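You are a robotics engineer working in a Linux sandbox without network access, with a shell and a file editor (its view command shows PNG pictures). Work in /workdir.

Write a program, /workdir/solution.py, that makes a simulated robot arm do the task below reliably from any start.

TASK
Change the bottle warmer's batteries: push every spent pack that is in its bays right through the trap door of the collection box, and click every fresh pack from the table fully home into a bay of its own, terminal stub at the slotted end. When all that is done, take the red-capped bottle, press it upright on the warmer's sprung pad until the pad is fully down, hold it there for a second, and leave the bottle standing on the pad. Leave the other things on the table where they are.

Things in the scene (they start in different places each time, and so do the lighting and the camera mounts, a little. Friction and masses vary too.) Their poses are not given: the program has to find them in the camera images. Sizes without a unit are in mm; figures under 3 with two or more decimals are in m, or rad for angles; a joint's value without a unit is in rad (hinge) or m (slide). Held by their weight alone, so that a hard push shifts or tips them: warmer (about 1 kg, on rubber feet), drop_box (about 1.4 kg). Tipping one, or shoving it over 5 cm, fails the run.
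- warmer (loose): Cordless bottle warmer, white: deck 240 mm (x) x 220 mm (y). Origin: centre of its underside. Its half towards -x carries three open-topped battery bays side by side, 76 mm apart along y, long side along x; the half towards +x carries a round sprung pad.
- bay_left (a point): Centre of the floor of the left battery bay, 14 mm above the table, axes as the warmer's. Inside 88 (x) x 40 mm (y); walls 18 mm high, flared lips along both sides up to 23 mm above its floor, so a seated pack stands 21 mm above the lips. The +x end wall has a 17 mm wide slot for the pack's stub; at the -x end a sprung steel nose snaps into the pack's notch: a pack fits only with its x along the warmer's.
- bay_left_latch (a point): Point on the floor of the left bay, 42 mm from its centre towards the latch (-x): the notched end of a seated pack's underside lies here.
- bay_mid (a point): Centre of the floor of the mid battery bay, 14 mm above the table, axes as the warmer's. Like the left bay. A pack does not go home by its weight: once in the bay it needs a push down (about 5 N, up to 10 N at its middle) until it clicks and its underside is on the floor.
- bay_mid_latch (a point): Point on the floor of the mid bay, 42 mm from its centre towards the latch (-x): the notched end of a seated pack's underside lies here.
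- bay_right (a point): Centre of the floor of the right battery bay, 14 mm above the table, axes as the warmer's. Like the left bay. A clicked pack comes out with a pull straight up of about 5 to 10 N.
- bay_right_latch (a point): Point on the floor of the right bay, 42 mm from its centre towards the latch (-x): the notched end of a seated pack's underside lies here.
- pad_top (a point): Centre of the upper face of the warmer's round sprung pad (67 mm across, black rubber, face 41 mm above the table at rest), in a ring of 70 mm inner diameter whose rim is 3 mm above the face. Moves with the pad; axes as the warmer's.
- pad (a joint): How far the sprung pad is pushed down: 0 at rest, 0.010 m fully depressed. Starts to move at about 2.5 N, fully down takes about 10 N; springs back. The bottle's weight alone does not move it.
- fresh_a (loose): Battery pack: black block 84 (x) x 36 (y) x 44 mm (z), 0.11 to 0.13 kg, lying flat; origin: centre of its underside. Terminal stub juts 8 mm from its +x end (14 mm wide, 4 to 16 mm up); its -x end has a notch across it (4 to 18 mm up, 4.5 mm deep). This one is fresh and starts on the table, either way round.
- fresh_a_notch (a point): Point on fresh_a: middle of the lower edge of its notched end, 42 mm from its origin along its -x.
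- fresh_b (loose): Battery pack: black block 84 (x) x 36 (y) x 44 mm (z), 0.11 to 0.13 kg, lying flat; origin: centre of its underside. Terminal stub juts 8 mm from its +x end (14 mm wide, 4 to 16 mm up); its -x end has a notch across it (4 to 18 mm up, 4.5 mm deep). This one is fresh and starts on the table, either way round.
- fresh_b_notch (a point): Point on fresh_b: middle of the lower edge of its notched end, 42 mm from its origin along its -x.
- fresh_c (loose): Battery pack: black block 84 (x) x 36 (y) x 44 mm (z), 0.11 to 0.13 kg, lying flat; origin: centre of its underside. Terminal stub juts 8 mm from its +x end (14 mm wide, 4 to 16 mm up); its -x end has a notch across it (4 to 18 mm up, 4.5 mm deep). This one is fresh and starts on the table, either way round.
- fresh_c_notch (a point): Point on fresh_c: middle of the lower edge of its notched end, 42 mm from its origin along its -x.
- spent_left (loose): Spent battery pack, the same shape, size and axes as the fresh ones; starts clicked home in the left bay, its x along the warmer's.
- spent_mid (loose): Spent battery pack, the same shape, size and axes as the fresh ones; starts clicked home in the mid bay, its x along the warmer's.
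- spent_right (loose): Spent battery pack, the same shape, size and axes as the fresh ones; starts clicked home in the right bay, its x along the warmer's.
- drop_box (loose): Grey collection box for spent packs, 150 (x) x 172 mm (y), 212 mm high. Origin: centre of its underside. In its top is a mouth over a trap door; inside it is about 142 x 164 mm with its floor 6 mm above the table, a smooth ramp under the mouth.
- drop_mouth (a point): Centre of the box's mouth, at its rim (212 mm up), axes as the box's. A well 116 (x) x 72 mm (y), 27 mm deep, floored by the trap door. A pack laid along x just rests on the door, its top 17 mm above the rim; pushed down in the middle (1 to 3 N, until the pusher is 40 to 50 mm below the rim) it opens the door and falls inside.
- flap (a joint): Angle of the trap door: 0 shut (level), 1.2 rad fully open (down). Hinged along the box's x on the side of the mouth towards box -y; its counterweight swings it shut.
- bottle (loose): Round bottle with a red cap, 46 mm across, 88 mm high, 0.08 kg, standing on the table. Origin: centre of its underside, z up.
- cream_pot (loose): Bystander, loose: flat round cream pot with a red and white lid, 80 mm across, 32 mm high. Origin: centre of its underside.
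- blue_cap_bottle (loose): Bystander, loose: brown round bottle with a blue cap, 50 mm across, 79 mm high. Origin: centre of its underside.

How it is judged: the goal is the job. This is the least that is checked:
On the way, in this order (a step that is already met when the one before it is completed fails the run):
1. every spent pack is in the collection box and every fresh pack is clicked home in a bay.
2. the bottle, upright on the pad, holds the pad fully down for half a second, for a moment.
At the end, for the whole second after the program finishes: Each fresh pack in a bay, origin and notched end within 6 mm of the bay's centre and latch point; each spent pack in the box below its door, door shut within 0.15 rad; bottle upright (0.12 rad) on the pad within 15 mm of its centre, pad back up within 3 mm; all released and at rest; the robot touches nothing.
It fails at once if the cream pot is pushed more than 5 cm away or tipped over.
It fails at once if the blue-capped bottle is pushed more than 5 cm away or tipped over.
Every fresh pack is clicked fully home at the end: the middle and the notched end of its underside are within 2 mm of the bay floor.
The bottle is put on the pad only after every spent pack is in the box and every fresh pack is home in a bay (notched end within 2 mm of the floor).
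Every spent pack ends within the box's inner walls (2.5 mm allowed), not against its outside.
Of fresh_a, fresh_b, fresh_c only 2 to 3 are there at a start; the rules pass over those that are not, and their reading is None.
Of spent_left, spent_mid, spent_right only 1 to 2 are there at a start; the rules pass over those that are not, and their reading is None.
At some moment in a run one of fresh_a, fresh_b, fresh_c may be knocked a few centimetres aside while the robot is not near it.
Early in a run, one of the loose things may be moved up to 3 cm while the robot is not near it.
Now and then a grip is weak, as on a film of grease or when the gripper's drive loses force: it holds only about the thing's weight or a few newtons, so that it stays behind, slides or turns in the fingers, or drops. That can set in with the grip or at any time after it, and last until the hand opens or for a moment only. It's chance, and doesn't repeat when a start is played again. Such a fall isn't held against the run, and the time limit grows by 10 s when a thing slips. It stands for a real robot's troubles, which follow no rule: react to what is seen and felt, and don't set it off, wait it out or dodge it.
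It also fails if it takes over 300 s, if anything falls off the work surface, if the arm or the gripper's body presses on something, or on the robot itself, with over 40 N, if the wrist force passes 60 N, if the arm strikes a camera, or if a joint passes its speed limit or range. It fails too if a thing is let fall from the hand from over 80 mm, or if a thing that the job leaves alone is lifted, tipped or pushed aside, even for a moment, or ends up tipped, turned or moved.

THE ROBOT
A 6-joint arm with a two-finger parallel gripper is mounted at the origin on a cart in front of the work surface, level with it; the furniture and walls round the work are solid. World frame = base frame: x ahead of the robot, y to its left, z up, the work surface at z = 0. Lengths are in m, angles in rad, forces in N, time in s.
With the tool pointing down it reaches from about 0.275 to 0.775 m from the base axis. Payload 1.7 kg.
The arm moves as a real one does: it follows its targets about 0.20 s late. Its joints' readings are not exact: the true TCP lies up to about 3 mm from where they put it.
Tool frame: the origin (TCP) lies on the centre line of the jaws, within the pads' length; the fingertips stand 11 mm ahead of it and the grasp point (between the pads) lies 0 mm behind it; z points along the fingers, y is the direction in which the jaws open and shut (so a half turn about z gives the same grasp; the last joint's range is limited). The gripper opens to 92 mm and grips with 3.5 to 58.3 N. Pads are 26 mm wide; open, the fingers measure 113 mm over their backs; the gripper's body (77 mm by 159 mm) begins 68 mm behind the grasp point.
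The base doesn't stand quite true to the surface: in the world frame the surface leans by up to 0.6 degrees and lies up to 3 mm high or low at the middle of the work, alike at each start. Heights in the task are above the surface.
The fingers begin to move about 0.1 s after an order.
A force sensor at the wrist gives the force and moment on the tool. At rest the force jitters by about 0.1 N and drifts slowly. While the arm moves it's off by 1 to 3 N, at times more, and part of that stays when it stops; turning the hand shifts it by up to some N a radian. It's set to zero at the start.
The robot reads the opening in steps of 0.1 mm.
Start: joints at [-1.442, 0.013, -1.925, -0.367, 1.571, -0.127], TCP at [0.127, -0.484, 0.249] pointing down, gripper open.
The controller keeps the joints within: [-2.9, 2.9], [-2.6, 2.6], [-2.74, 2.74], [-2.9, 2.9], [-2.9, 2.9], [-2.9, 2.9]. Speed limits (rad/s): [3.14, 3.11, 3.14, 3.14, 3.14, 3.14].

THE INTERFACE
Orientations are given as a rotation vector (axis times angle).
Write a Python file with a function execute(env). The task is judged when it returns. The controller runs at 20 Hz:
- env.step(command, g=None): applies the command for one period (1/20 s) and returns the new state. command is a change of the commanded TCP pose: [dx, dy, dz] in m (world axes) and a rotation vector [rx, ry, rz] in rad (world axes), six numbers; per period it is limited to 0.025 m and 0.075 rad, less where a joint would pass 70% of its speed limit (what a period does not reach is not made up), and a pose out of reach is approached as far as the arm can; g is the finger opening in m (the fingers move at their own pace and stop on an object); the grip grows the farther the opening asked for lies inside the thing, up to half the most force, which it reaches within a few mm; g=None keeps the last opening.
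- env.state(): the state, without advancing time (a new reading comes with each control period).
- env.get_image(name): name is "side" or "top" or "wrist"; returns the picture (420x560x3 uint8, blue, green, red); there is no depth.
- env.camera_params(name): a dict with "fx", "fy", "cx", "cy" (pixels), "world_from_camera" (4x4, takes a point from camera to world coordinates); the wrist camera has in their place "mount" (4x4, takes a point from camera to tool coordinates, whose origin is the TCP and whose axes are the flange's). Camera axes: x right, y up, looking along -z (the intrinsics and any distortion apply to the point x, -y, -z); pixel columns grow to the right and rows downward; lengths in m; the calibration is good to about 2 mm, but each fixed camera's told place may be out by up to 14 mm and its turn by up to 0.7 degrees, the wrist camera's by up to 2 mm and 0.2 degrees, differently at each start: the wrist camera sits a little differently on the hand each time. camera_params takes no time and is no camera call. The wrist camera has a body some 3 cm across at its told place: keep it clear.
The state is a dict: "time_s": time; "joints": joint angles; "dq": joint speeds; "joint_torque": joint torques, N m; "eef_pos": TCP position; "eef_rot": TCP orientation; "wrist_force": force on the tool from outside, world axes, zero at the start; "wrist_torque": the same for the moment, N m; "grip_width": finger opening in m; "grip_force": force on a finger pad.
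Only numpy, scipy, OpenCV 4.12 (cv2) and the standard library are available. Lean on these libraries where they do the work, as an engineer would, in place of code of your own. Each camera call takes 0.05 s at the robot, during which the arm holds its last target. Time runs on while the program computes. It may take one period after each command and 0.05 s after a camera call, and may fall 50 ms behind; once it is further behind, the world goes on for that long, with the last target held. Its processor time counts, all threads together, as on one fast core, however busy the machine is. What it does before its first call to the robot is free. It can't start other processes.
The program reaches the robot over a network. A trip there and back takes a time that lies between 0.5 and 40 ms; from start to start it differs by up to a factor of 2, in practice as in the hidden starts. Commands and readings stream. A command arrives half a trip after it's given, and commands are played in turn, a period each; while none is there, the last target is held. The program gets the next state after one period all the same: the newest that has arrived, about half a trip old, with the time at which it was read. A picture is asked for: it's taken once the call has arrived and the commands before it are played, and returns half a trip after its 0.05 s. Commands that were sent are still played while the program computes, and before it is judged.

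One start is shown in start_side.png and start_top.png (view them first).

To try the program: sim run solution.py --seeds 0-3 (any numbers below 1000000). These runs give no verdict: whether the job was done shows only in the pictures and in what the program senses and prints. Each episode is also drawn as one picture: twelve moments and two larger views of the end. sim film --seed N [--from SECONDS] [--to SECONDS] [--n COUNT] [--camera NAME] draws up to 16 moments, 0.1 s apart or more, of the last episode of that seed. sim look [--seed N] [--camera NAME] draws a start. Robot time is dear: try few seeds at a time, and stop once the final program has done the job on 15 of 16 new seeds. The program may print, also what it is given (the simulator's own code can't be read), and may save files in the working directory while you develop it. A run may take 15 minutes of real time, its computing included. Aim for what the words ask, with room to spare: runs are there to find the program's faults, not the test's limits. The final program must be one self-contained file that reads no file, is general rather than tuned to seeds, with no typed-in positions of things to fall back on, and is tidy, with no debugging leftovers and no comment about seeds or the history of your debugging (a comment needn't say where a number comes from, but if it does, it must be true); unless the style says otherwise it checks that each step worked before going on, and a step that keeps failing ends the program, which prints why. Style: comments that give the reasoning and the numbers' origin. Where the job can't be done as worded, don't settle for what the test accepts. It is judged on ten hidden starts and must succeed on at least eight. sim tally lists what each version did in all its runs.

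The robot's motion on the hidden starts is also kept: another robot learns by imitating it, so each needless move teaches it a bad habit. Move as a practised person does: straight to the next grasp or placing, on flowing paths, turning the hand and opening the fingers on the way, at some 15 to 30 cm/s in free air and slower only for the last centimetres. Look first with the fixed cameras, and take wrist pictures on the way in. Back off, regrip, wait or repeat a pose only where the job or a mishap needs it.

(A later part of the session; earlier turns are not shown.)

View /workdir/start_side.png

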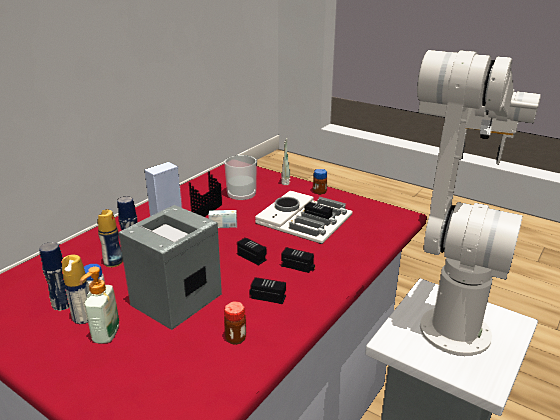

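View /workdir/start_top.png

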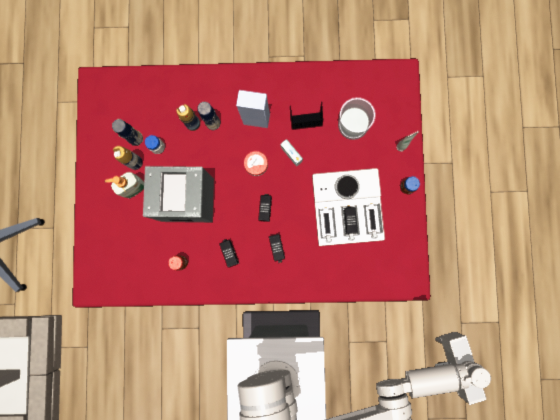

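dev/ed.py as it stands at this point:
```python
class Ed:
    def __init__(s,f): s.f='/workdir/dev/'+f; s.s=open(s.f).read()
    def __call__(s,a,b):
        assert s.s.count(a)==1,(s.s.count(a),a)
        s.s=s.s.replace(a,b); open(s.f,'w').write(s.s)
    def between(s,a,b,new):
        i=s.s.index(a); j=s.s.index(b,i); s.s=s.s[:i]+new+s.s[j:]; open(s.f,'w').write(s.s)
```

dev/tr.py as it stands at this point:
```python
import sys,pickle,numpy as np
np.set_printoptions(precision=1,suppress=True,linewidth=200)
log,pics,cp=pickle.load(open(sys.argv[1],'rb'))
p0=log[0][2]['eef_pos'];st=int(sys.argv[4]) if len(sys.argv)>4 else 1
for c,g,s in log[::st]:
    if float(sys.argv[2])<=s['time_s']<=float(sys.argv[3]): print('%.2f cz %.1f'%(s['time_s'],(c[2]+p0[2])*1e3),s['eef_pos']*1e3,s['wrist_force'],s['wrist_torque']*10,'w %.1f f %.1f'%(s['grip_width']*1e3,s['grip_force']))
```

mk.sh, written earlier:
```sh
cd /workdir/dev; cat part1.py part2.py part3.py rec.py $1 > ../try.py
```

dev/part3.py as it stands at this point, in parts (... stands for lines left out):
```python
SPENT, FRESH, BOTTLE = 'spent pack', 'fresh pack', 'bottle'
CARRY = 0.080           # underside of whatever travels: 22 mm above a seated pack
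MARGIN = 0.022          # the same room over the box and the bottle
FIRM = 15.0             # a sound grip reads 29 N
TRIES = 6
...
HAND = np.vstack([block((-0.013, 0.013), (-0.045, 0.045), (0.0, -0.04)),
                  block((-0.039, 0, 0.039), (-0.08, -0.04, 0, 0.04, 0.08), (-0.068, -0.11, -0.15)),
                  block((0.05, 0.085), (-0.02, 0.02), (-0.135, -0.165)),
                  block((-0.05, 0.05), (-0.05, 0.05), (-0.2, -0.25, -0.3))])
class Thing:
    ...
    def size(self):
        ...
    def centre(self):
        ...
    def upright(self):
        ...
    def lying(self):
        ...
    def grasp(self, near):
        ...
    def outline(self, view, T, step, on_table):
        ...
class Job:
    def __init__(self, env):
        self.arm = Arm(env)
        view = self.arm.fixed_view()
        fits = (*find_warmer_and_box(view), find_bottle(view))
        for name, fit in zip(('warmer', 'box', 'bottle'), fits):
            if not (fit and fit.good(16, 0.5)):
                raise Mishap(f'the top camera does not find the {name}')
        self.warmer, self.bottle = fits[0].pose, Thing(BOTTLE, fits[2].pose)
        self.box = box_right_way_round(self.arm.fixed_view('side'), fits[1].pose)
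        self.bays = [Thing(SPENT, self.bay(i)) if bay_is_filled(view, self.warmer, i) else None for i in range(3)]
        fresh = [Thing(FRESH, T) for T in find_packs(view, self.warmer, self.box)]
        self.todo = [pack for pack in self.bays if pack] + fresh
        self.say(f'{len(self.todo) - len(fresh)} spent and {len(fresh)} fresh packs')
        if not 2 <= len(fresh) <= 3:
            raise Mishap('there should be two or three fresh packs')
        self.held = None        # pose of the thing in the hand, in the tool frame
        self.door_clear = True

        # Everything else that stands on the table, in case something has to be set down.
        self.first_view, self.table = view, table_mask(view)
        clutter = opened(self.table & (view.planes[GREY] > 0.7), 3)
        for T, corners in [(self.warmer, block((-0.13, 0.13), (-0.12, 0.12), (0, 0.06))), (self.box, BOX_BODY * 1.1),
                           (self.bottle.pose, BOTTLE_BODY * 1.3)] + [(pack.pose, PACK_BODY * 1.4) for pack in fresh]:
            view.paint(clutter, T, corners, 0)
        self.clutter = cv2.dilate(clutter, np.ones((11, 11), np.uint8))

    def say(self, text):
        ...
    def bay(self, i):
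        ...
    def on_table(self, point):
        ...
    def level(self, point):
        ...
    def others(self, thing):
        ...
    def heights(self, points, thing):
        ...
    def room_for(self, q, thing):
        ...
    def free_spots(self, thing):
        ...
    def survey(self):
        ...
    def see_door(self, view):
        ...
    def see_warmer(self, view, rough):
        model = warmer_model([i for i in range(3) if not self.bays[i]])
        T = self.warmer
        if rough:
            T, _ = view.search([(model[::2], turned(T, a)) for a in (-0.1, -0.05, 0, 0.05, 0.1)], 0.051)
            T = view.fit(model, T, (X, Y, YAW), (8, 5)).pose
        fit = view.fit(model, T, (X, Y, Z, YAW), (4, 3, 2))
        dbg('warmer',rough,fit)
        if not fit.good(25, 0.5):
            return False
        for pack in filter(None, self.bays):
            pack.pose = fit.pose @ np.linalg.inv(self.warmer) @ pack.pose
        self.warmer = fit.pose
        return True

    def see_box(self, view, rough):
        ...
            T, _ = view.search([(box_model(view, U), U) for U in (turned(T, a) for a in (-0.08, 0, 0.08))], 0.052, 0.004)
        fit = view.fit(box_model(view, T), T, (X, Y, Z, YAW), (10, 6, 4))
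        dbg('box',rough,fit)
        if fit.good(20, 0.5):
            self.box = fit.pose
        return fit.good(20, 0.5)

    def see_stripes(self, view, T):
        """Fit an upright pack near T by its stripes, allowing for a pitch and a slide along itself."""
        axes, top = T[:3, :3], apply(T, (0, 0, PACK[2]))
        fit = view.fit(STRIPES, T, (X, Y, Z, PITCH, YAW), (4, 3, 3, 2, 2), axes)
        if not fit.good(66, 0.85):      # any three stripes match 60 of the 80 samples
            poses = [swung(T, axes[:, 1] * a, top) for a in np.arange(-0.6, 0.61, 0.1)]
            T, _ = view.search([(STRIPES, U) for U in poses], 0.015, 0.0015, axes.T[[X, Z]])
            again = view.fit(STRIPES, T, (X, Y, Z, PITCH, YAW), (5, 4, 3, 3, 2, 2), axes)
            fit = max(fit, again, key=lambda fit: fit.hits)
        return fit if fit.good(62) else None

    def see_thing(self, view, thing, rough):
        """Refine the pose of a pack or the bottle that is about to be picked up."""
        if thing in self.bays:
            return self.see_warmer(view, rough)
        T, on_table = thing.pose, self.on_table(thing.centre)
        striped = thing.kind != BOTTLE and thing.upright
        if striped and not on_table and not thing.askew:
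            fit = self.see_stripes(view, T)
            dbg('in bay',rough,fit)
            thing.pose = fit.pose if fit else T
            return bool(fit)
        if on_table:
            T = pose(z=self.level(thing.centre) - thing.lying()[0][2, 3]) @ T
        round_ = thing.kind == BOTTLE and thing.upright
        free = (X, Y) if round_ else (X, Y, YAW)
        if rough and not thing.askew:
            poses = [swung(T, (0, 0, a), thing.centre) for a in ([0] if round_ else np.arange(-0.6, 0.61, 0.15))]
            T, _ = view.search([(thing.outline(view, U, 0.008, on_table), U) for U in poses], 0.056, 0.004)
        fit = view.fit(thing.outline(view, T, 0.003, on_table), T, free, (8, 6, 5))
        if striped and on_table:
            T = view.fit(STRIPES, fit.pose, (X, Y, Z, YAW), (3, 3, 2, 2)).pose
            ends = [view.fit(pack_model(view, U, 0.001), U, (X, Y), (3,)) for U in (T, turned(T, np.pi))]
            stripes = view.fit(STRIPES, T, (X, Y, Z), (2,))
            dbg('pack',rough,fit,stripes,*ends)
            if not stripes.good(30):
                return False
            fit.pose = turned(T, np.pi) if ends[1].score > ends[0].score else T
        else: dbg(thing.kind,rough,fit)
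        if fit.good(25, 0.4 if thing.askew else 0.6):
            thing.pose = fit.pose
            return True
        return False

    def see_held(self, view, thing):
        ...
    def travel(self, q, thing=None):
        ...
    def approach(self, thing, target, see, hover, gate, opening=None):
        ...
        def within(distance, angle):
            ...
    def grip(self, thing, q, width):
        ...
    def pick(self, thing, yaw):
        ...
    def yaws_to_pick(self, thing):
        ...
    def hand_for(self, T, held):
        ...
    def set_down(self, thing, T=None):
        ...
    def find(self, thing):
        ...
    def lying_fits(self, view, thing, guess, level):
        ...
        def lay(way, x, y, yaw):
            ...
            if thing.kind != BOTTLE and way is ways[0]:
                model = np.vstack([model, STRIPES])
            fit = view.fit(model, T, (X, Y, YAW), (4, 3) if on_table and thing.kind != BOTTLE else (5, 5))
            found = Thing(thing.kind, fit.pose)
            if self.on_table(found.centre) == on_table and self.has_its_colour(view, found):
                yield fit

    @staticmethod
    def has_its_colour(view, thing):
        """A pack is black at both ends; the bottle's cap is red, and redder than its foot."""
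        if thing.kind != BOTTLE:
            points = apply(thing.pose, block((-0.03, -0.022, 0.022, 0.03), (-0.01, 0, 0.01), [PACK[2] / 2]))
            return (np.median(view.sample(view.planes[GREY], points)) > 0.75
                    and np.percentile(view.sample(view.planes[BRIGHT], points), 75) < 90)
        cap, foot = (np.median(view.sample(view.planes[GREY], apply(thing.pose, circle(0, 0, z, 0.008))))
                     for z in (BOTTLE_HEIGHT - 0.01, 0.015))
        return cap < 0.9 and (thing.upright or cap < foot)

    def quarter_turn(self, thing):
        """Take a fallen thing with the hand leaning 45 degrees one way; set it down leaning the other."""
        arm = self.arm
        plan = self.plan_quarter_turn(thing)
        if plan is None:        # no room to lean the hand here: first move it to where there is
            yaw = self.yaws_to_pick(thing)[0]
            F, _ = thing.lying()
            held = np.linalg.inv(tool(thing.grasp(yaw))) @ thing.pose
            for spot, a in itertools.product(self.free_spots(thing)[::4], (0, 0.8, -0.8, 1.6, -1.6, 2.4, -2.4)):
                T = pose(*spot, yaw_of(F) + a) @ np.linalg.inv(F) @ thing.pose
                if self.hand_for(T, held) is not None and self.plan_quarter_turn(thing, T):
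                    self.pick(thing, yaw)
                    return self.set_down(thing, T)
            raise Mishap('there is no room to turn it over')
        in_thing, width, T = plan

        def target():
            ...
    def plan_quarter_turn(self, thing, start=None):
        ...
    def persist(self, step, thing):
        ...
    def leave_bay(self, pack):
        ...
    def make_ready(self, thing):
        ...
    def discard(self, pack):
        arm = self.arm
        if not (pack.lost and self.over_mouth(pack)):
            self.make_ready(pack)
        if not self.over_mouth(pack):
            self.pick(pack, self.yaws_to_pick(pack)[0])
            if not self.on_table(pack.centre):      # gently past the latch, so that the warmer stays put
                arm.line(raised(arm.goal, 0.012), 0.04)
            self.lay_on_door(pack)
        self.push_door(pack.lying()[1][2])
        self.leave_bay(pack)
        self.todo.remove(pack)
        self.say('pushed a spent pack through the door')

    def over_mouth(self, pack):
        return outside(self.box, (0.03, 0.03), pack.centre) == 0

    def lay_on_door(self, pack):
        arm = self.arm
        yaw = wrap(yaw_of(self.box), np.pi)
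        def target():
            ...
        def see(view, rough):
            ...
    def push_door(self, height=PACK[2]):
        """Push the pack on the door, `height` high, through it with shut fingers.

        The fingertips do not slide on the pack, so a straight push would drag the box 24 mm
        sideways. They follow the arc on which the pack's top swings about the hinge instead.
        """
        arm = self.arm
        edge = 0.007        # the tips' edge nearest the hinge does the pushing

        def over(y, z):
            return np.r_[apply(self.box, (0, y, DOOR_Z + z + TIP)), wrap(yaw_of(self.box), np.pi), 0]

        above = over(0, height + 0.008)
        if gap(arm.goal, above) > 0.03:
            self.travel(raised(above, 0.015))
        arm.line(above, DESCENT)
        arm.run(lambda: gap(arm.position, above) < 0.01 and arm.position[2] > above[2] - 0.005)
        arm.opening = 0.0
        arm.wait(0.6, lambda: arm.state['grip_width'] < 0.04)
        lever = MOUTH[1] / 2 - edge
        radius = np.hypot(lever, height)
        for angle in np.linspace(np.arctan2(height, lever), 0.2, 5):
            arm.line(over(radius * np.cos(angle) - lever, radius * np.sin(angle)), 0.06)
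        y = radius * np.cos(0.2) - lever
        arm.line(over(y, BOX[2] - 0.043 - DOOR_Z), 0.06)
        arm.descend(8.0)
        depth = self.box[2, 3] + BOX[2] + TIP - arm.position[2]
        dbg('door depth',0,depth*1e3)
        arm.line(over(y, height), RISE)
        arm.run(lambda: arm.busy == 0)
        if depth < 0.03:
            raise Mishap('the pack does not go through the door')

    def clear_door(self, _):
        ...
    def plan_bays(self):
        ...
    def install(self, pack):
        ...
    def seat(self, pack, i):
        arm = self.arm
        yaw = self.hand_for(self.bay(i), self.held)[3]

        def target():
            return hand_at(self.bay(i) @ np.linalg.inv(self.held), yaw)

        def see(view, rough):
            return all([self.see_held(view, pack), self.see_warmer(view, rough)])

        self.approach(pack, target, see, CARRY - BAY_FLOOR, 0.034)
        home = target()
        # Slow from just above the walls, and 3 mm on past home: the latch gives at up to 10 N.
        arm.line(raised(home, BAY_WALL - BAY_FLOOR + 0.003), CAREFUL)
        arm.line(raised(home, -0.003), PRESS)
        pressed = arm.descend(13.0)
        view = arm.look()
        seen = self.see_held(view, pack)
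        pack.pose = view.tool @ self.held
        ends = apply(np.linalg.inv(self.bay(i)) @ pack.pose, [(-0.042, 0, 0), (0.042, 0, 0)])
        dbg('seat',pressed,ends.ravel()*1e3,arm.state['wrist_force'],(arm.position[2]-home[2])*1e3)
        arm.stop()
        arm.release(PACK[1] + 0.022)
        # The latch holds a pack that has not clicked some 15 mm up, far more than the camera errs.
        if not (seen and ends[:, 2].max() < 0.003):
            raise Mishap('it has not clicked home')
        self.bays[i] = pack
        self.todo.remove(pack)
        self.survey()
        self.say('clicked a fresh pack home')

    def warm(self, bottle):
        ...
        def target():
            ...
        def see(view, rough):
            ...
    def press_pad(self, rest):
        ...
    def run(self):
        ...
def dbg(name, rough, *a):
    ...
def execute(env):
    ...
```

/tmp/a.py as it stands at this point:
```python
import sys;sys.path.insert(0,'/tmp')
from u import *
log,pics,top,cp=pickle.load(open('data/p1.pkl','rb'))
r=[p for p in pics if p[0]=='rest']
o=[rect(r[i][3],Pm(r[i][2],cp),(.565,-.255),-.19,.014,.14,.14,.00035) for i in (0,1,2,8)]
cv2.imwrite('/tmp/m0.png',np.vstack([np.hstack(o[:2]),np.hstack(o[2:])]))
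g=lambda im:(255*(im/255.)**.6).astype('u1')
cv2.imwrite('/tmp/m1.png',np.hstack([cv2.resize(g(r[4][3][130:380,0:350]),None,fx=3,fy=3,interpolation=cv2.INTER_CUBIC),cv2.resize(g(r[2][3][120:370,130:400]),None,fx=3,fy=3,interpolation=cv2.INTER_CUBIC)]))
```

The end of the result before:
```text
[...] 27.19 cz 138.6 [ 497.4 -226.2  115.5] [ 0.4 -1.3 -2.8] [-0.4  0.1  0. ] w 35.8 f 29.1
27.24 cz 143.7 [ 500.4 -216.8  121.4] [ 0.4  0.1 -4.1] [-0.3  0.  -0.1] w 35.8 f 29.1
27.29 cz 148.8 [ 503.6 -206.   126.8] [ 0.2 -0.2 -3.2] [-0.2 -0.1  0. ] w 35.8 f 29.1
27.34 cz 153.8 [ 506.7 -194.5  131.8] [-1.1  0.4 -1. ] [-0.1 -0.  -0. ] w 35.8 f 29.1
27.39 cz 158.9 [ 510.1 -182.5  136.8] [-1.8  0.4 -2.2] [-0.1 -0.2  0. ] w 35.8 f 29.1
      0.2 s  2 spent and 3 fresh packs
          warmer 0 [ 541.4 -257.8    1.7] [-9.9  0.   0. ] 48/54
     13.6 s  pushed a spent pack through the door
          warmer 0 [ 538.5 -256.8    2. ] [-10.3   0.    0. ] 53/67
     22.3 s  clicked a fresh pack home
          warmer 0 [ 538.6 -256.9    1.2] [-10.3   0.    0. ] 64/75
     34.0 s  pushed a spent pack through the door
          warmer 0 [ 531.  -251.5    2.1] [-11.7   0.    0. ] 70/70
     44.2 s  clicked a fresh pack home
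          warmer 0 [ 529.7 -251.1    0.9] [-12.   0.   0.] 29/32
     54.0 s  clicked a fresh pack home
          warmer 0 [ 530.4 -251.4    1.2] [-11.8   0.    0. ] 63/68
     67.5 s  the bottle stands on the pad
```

```bash
cd /workdir/dev; python3 - <<'E'
from ed import Ed
r=Ed('part3.py')
r("""            if not self.on_table(pack.centre):      # gently past the latch, so that the warmer stays put
                arm.line(raised(arm.goal, 0.012), 0.04)
""","""            if outside(self.warmer, WARMER, pack.centre) == 0 and not pack.askew:
                self.unlatch(pack)
""")
r("    def over_mouth(self, pack):",'''    def unlatch(self, pack):
        """Lever the notched end 9 mm up, out of the latch.

        The latch can hold more than the 8 N that lift that end of the warmer, so a straight pull
        may tip the warmer. Levered, the pack's stub end holds it down.
        """
        arm = self.arm
        start = tool(arm.goal) @ self.held
        levered = swung(start, 0.11 * start[:3, 1], apply(start, (0.042, 0, 0.004)))
        arm.line(hand_at(levered @ np.linalg.inv(self.held), arm.goal[3]), 0.014)
        arm.line(raised(arm.goal, 0.006), CAREFUL)

    def over_mouth(self, pack):''')
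r.between("    def see_stripes","    def see_thing",'''    @staticmethod
    def see_stripes(view, T):
        """Fit an upright pack near T by its stripes, allowing for a pitch and a slide along itself."""
        axes, top = T[:3, :3], apply(T, (0, 0, PACK[2]))
        fit = view.fit(STRIPES, T, (X, Y, Z, PITCH, YAW), (5, 4, 3, 2, 2), axes)
        if fit.hits < 0.88 * len(STRIPES):      # one stripe off, three quarters would still match
            poses = [swung(T, axes[:, 1] * a, top) for a in np.arange(-0.6, 0.61, 0.1)]
            U, _ = view.search([(STRIPES, U) for U in poses], 0.015, 0.0015, axes.T[[X, Z]])
            again = view.fit(STRIPES, U, (X, Y, Z, PITCH, YAW), (5, 4, 3, 3, 2, 2), axes)
            fit = max(fit, again, key=lambda fit: fit.hits)
        if fit.hits < 0.5 * len(STRIPES) or not fit.good(0, 0.78):
            return None
        # The pitch is only good to about 0.7 degrees; unless it is twice that, the pack has not turned.
        pitch = axes[:, 0] @ fit.pose[:3, 2]
        dbg('pitch',0,np.degrees(pitch),fit.hits,fit.seen)
        if abs(pitch) < 0.025:
            level = swung(fit.pose, -axes[:, 1] * pitch, apply(fit.pose, (0, 0, PACK[2])))
            return view.fit(STRIPES, level, (X, Y, Z), (2, 2), axes)
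        return fit

''')
r("""        for pack in filter(None, self.bays):
            pack.pose = fit.pose""","""        # Its height never changes, so every picture adds to one estimate of it.
        self.warmer_heights.append(fit.pose[2, 3])
        T = pose(z=np.median(self.warmer_heights) - fit.pose[2, 3]) @ fit.pose
        fit = view.fit(model, T, (X, Y, YAW), (4, 4))
        for pack in filter(None, self.bays):
            pack.pose = fit.pose""")
r("        self.door_clear = True\n","        self.door_clear = True\n        self.warmer_heights = []\n")
r("if not fit.good(25, 0.5):\n            return False","if not fit.good(22, 0.5):\n            return False")
r.between("        # Slow from just above the walls","        self.bays[i] = pack",'''        # Slow from just above the walls, and on until 13 N: the latch gives at up to 10 N.
        arm.line(raised(home, BAY_WALL - BAY_FLOOR + 0.003), CAREFUL)
        arm.line(raised(home, -0.005), PRESS)
        pressed = arm.descend(13.0)
        dbg('press',pressed,arm.state['wrist_force'],(arm.position[2]-home[2])*1e3)
        pack.pose = arm.measured() @ self.held
        arm.stop()
        arm.release(PACK[1] + 0.022)
        fit = self.see_stripes(arm.look(), self.bay(i))
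        if not fit:
            raise NotSeen('it is not in the bay')
        pack.pose = fit.pose
        ends = apply(np.linalg.inv(self.bay(i)) @ pack.pose, [(-0.042, 0, 0), (0.042, 0, 0)])
        dbg('seat',pressed,ends.ravel()*1e3)
        # Until it clicks, the latch holds the notched end up; within 3 mm it pulls the pack home.
        if ends[0, 2] - ends[1, 2] > 0.002 or ends[:, 2].mean() > 0.003:
            raise Mishap('it has not clicked home')
''')
r("BOX[2] - 0.043 - DOOR_Z","BOX[2] - 0.040 - DOOR_Z")
r("if not stripes.good(30):","if not stripes.good(40):")
E
sh mk.sh; cd ..; cat > dev/sum.sh <<'E'
grep -v -E '^ +(held|pack|warmer|box|bottle|door 0|change|pitch|width|cap)' $1 | grep -v drawn | cut -c1-220
E
time sim run try.py --seeds 2,4,5,6 > log2.txt; sh dev/sum.sh log2.txt
```

```text
seed 2: ran (69.41 s, 0.26 s of it while the program computed)
  peaks (forces smoothed over 0.04 s; joint_speed as a share of its limit): {'wrist_N': 25.82, 'joint_speed': 0.36}
  printed:
      0.2 s  2 spent and 3 fresh packs
          door depth 0 35.88613377923367
     14.0 s  pushed a spent pack through the door
          press 1 [-6.2  6.2 21.4] -0.6059024055308088
          seat 1 [-40.4  -0.5  -0.5  43.6  -0.3  -0.5]
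     22.6 s  clicked a fresh pack home
          door depth 0 35.600177340041476
     34.6 s  pushed a spent pack through the door
          press 1 [-4.9  2.7 18.1] 0.04190077172130241
          seat 1 [-40.5  -0.9   0.3  43.5  -0.8   0.3]
     44.6 s  clicked a fresh pack home
          press 1 [-9.2  4.1 14.5] 1.6055241517146657
          seat 1 [-40.3  -0.6   0.9  43.7  -0.3   0.9]
     54.4 s  clicked a fresh pack home
          pad 0 16.884872350227212 -7.924214198909249
     68.0 s  the bottle stands on the pad
    /workdir/data/r_20830000.pkl
seed 4: ran (55.92 s, 0.1 s of it while the program computed)
  peaks (forces smoothed over 0.04 s; joint_speed as a share of its limit): {'wrist_N': 22.31, 'joint_speed': 0.37}
  printed:
      0.2 s  1 spent and 3 fresh packs
          door depth 0 34.58550544885897
     12.9 s  pushed a spent pack through the door
          press 1 [-4.3  2.3 17.3] -0.5392246874676848
          seat 1 [-40.3  -0.8  -0.4  43.7  -0.8  -0.4]
     21.7 s  clicked a fresh pack home
          press 1 [-3.6  4.3 17.6] 0.3971025149301574
          seat 1 [-40.2  -0.7   0.5  43.8  -0.8   0.5]
     31.7 s  clicked a fresh pack home
          press 1 [-3.8  1.5 15.5] -1.4047340146838492
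          seat 1 [-40.6  -0.5  -1.1  43.4  -0.5  -1.1]
     41.4 s  clicked a fresh pack home
          pad 0 16.55655311057682 -7.947188022050272
     54.4 s  the bottle stands on the pad
    /workdir/data/r_20790974.pkl
seed 5: ran (46.14 s, 0.28 s of it while the program computed)
  peaks (forces smoothed over 0.04 s; joint_speed as a share of its limit): {'wrist_N': 25.41, 'joint_speed': 0.35}
  printed:
      0.3 s  1 spent and 2 fresh packs
          door depth 0 35.00231813901178
     12.2 s  pushed a spent pack through the door
          press 1 [-3.6  1.9 16.5] 0.5021147778811532
          seat 1 [-40.5  -0.4   0.2  43.5  -0.4   0.2]
     23.0 s  clicked a fresh pack home
          press 1 [-6.7  3.8 18.2] -1.1358015369259469
          seat 1 [-40.8  -0.3  -0.8  43.2  -0.4  -0.8]
     31.9 s  clicked a fresh pack home
          pad 0 16.943997544415353 -8.372903276701148
     44.6 s  the bottle stands on the pad
    /workdir/data/r_20777712.pkl
seed 6: ran (67.25 s, 0.26 s of it while the program computed)
  peaks (forces smoothed over 0.04 s; joint_speed as a share of its limit): {'wrist_N': 24.52, 'joint_speed': 0.38}
  printed:
      0.3 s  2 spent and 3 fresh packs
          door depth 0 37.21800049871371
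     13.6 s  pushed a spent pack through the door
          press 1 [-5.7  1.8 18.3] 0.13921488194919285
          seat 1 [-40.4  -1.2   0.3  43.6  -1.    0.3]
     21.9 s  clicked a fresh pack home
          door depth 0 37.146720909065095
     33.7 s  pushed a spent pack through the door
          press 1 [-3.7  1.  15.2] -0.6660500768341029
          seat 1 [-40.6  -0.5  -0.9  43.4  -0.3  -0.9]
     43.4 s  clicked a fresh pack home
          press 1 [-5.1  2.9 17.3] 0.803925246883004
          seat 1 [-40.4  -1.3   1.   43.6  -1.4   1. ]
     53.1 s  clicked a fresh pack home
          pad 0 16.764139690484832 -3.4890982181351724
     65.7 s  the bottle stands on the pad
    /workdir/data/r_20815555.pkl
4 run

real	2m34.147s
user	0m0.038s
sys	0m0.021s
```

```bash
cd /workdir/dev; python3 tr.py ../data/r_20830000.pkl 26.3 28; for s in 2 4 5 6; do sed -n "/^seed $s: /,/pkl/p" ../log2.txt | grep -E 'warmer 0' | cut -c18-80; echo; done; grep pitch ../log2.txt | awk '{printf "%.1f(%d) ",$3,$4}'; grep 'door 0' ../log2.txt | awk '{printf "%s %d/%d  ",$3,$4,$5}'; cat > mot.py <<'E'
import sys,pickle,numpy as np,cv2
log,pics,cp=pickle.load(open(sys.argv[1],'rb'))
t=np.array([s['time_s'] for c,g,s in log]);p=np.array([s['eef_pos'] for c,g,s in log]);v=np.linalg.norm(np.gradient(p,t,axis=0),axis=1)
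w=np.array([s['grip_width'] for c,g,s in log]);f=np.array([s['wrist_force'][2] for c,g,s in log]);gf=np.array([s['grip_force'] for c,g,s in log]);q6=np.array([s['joints'][5] for c,g,s in log])
a,b=(float(x) for x in sys.argv[2:4]);im=np.full((900,1900,3),255,'u1');X=lambda t:((t-a)/(b-a)*1900).astype(int)
for k in range(int(a),int(b)+1): x=int(X(np.array(k)));cv2.line(im,(x,0),(x,900),(230,)*3);cv2.putText(im,str(k),(x,895),0,.4,(0,0,0))
for y,y0,k,c in ((p[:,2],300,1000,(0,0,0)),(v,560,700,(0,0,255)),(w,680,1000,(0,150,0)),(f,820,4,(255,0,0)),(gf,680,2,(200,0,200)),(q6,150,40,(0,150,200))):
    cv2.line(im,(0,y0),(1900,y0),(200,)*3);cv2.polylines(im,[np.c_[X(t),(y0-k*y).astype(int)]],False,c)
for n,_,s,_ in pics: cv2.circle(im,(int(X(np.array(s['time_s']))),570),3,(0,0,0),-1)
cv2.imwrite('/tmp/m0.png',im)
E
python3 mot.py ../data/r_20777712.pkl 0 46
```

View /tmp/m0.png

```text
26.38 cz 55.7 [ 492.3 -249.8   56.3] [-0.1  0.6  1.1] [0.5 0.2 0. ] w 35.8 f 29.1
26.43 cz 55.7 [ 492.3 -249.8   56.3] [-0.2  0.6  0.9] [0.5 0.2 0. ] w 35.8 f 29.1
26.48 cz 55.8 [ 492.3 -249.8   56.3] [0.  0.4 0.9] [ 0.5  0.2 -0. ] w 35.8 f 29.1
26.52 cz 56.0 [ 492.3 -249.8   56.3] [-0.1  0.5  1. ] [ 0.6  0.2 -0. ] w 35.8 f 29.1
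26.57 cz 56.3 [ 492.3 -249.8   56.3] [0.3 0.2 0.7] [-0.1 -0.1  0.1] w 35.8 f 29.1
26.62 cz 56.7 [ 492.2 -249.8   56.3] [ 1.1 -0.4  6.3] [-2.1 -2.3  0.2] w 35.8 f 29.2
26.68 cz 57.2 [ 492.3 -249.8   56.2] [-3.2  1.9 12.5] [ 2.4  4.6 -0. ] w 35.8 f 29.2
26.73 cz 57.7 [ 492.7 -249.9   56.3] [-4.1  1.4 12. ] [1.7 2.9 0.2] w 35.8 f 29.2
26.77 cz 58.2 [ 493.  -250.1   56.3] [-2.9  1.4 11.9] [1.1 2.6 0.1] w 35.8 f 29.2
26.82 cz 58.8 [ 493.3 -250.1   56.3] [-3.2  1.  12.5] [ 0.1  2.5 -0.2] w 35.8 f 29.2
26.88 cz 59.5 [ 493.6 -250.2   56.3] [-3.2  0.9 11. ] [-0.3  2.6 -0. ] w 35.8 f 29.2
26.93 cz 60.7 [ 494.  -250.3   56.5] [-4.   0.9 10.4] [-0.5  2.5 -0.2] w 35.8 f 29.2
26.98 cz 62.6 [ 494.4 -250.4   56.8] [-3.6  0.3 10. ] [-0.3  2.6 -0.2] w 35.8 f 29.2
27.02 cz 65.6 [ 494.8 -250.4   57.4] [ 0.6 -1.2  4.3] [-4.2 -4.4 -0.3] w 35.8 f 29.2
27.07 cz 69.8 [ 495.1 -250.2   57.9] [ 1.5 -0.1  1.9] [-2.9 -5.5 -0. ] w 35.8 f 29.1
27.12 cz 75.4 [ 495.  -249.7   58.4] [ 3.2 -0.1 -2.9] [-2.8 -9.7  0.1] w 35.8 f 29.1
27.18 cz 82.1 [ 494.6 -249.1   59.3] [ 3.7 -0.4 -3.9] [ -1.9 -10.    0.1] w 35.8 f 29.1
27.23 cz 89.6 [ 494.5 -248.7   61.6] [ 5.2 -1.  -4.9] [ -1.8 -10.7  -0.1] w 35.8 f 29.1
27.27 cz 97.2 [ 494.6 -248.7   65.5] [ 3.9  0.5 -2.8] [-1.3 -9.1 -0. ] w 35.8 f 29.1
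27.32 cz 104.6 [ 494.6 -248.9   70.6] [ 0.3  0.6 -2.1] [-0.4 -1.3 -0.1] w 35.8 f 29.1
27.38 cz 111.5 [ 494.3 -248.6   76.2] [-1.4  1.1 -2.2] [-0.4 -1.1 -0. ] w 35.8 f 29.1
27.43 cz 117.8 [ 494.3 -247.9   82.6] [-2.2  0.6 -1.8] [-0.4 -1.   0. ] w 35.8 f 29.1
27.48 cz 123.6 [ 494.9 -246.5   89.6] [-0.  -0.1 -2.7] [-0.6 -1.1  0.1] w 35.8 f 29.1
27.52 cz 129.0 [ 496.  -243.9   96.8] [-0.6 -0.5 -1.3] [-0.8 -0.9  0.1] w 35.8 f 29.1
27.57 cz 134.1 [ 497.4 -239.5  103.7] [-0.2 -2.  -2.4] [-1.  -0.9  0.1] w 35.8 f 29.1
27.62 cz 139.2 [ 499.5 -233.   110.2] [-0.2 -1.6 -2.8] [-0.8 -0.8 -0. ] w 35.8 f 29.1
27.68 cz 144.3 [ 502.2 -224.8  116.5] [ 0.1 -1.3 -1.7] [-0.7 -0.8  0.1] w 35.8 f 29.1
27.73 cz 149.3 [ 505.6 -215.2  122.7] [ 0.7  1.3 -0.7] [-0.5 -1.   0.1] w 35.8 f 29.1
27.77 cz 154.4 [ 509.1 -204.5  128.6] [ 0.3 -0.7 -1.9] [-0.4 -1.   0. ] w 35.8 f 29.1
27.82 cz 159.5 [ 512.6 -193.   134.1] [-1.9 -1.1 -2.3] [-0.3 -1.1  0.1] w 35.8 f 29.1
27.88 cz 164.5 [ 515.9 -181.   139.1] [-1.4 -1.2 -1.9] [-0.3 -1.1 -0. ] w 35.8 f 29.1
27.93 cz 169.6 [ 518.8 -168.5  143.6] [-0.3  0.9 -2.4] [-0.2 -1.1 -0.1] w 35.8 f 29.1
27.98 cz 174.7 [ 521.6 -155.9  147.9] [ 0.3  0.6 -1.5] [ 0.  -0.9 -0.1] w 35.8 f 29.1
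0 [ 541.3 -257.6    1.4] [-9.9  0.   0. ] 56/65
0 [ 539.5 -257.8    2.5] [-9.9  0.   0. ] 75/89
0 [ 539.3 -257.9    1.3] [-9.9  0.   0. ] 89/107
0 [ 540.8 -257.8    1.9] [-9.9  0.   0. ] 87/90
0 [ 539.5 -257.4    0.8] [-10.4   0.    0. ] 36/41
0 [ 539.6 -257.8    1. ] [-10.2   0.    0. ] 99/114

0 [ 576.9 -240.5    0.9] [-9.8  0.   0. ] 86/99
0 [ 574.9 -239.7    1.1] [-10.2   0.    0. ] 118/137
0 [ 572.6 -240.     0.9] [-10.1   0.    0. ] 74/76
0 [ 574.8 -239.    -0.7] [-10.5   0.    0. ] 43/62
0 [ 575.8 -240.3    0.2] [-10.1   0.    0. ] 105/115

0 [ 571.2 -217.6   -0. ] [-5.4  0.   0. ] 102/113
0 [ 565.  -216.9    1.5] [-5.6  0.   0. ] 119/126
0 [ 569.2 -217.7    2.3] [-5.5  0.   0. ] 70/83
0 [ 570.3 -217.9    0.4] [-5.6  0.   0. ] 102/114

0 [ 556.4 -255.2    3.7] [-2.9  0.   0. ] 80/97
0 [ 556.2 -254.8    3.5] [-3.  0.  0.] 82/101
0 [ 556.7 -255.     4.8] [-3.1  0.   0. ] 95/118
0 [ 552.9 -255.8    4.6] [-2.5  0.   0. ] 57/59
0 [ 553.4 -255.5    3.4] [-2.7  0.   0. ] 35/41
0 [ 554.5 -256.3    3.1] [-2.5  0.   0. ] 103/115

-0.4(120) -0.6(120) -0.7(120) -0.3(120) -0.6(120) -0.5(120) -0.1(120) -0.3(120) -2.2(120) -0.0(120) 0.3(120) 0.1(120) 0.0(120) -0.1(120) -0.7(120) -0.7(120) -0.4(120) -0.3(120) -0.4(114) -0.9(114) -1.2(114) -0.6(109) -0.3(114) -0.4(109) -0.4(120) 0.4(108) 0.2(108) 0.1(108) 0.0(120) -0.5(109) -0.5(109) -0.6(109) -0.3(120) -1.0(120) -1.3(120) -1.1(120) -0.1(120) 0.5(120) 0.6(120) 0.6(120) -0.6(120) -0.8(120) -0.7(120) -0.7(120) -0.6(120) -1.8(120) 0.1(120) -0.3(120) -0.4(120) -0.4(120) -1.2(120) -0.6(120) -3.2(120) 0.1(120) 0.9(120) 0.7(120) 0.4(120) 0.2(120) -0.6(120) -0.7(120) -0.8(120) -0.5(120) True 248/198  True 251/207  True 250/203  True 251/205  True 249/198  True 248/214  True 249/218  True 248/215  True 248/216  True 251/199  True 251/199  True 248/190  True 247/202  True 247/202  True 246/199  True 247/200  True 247/200
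```

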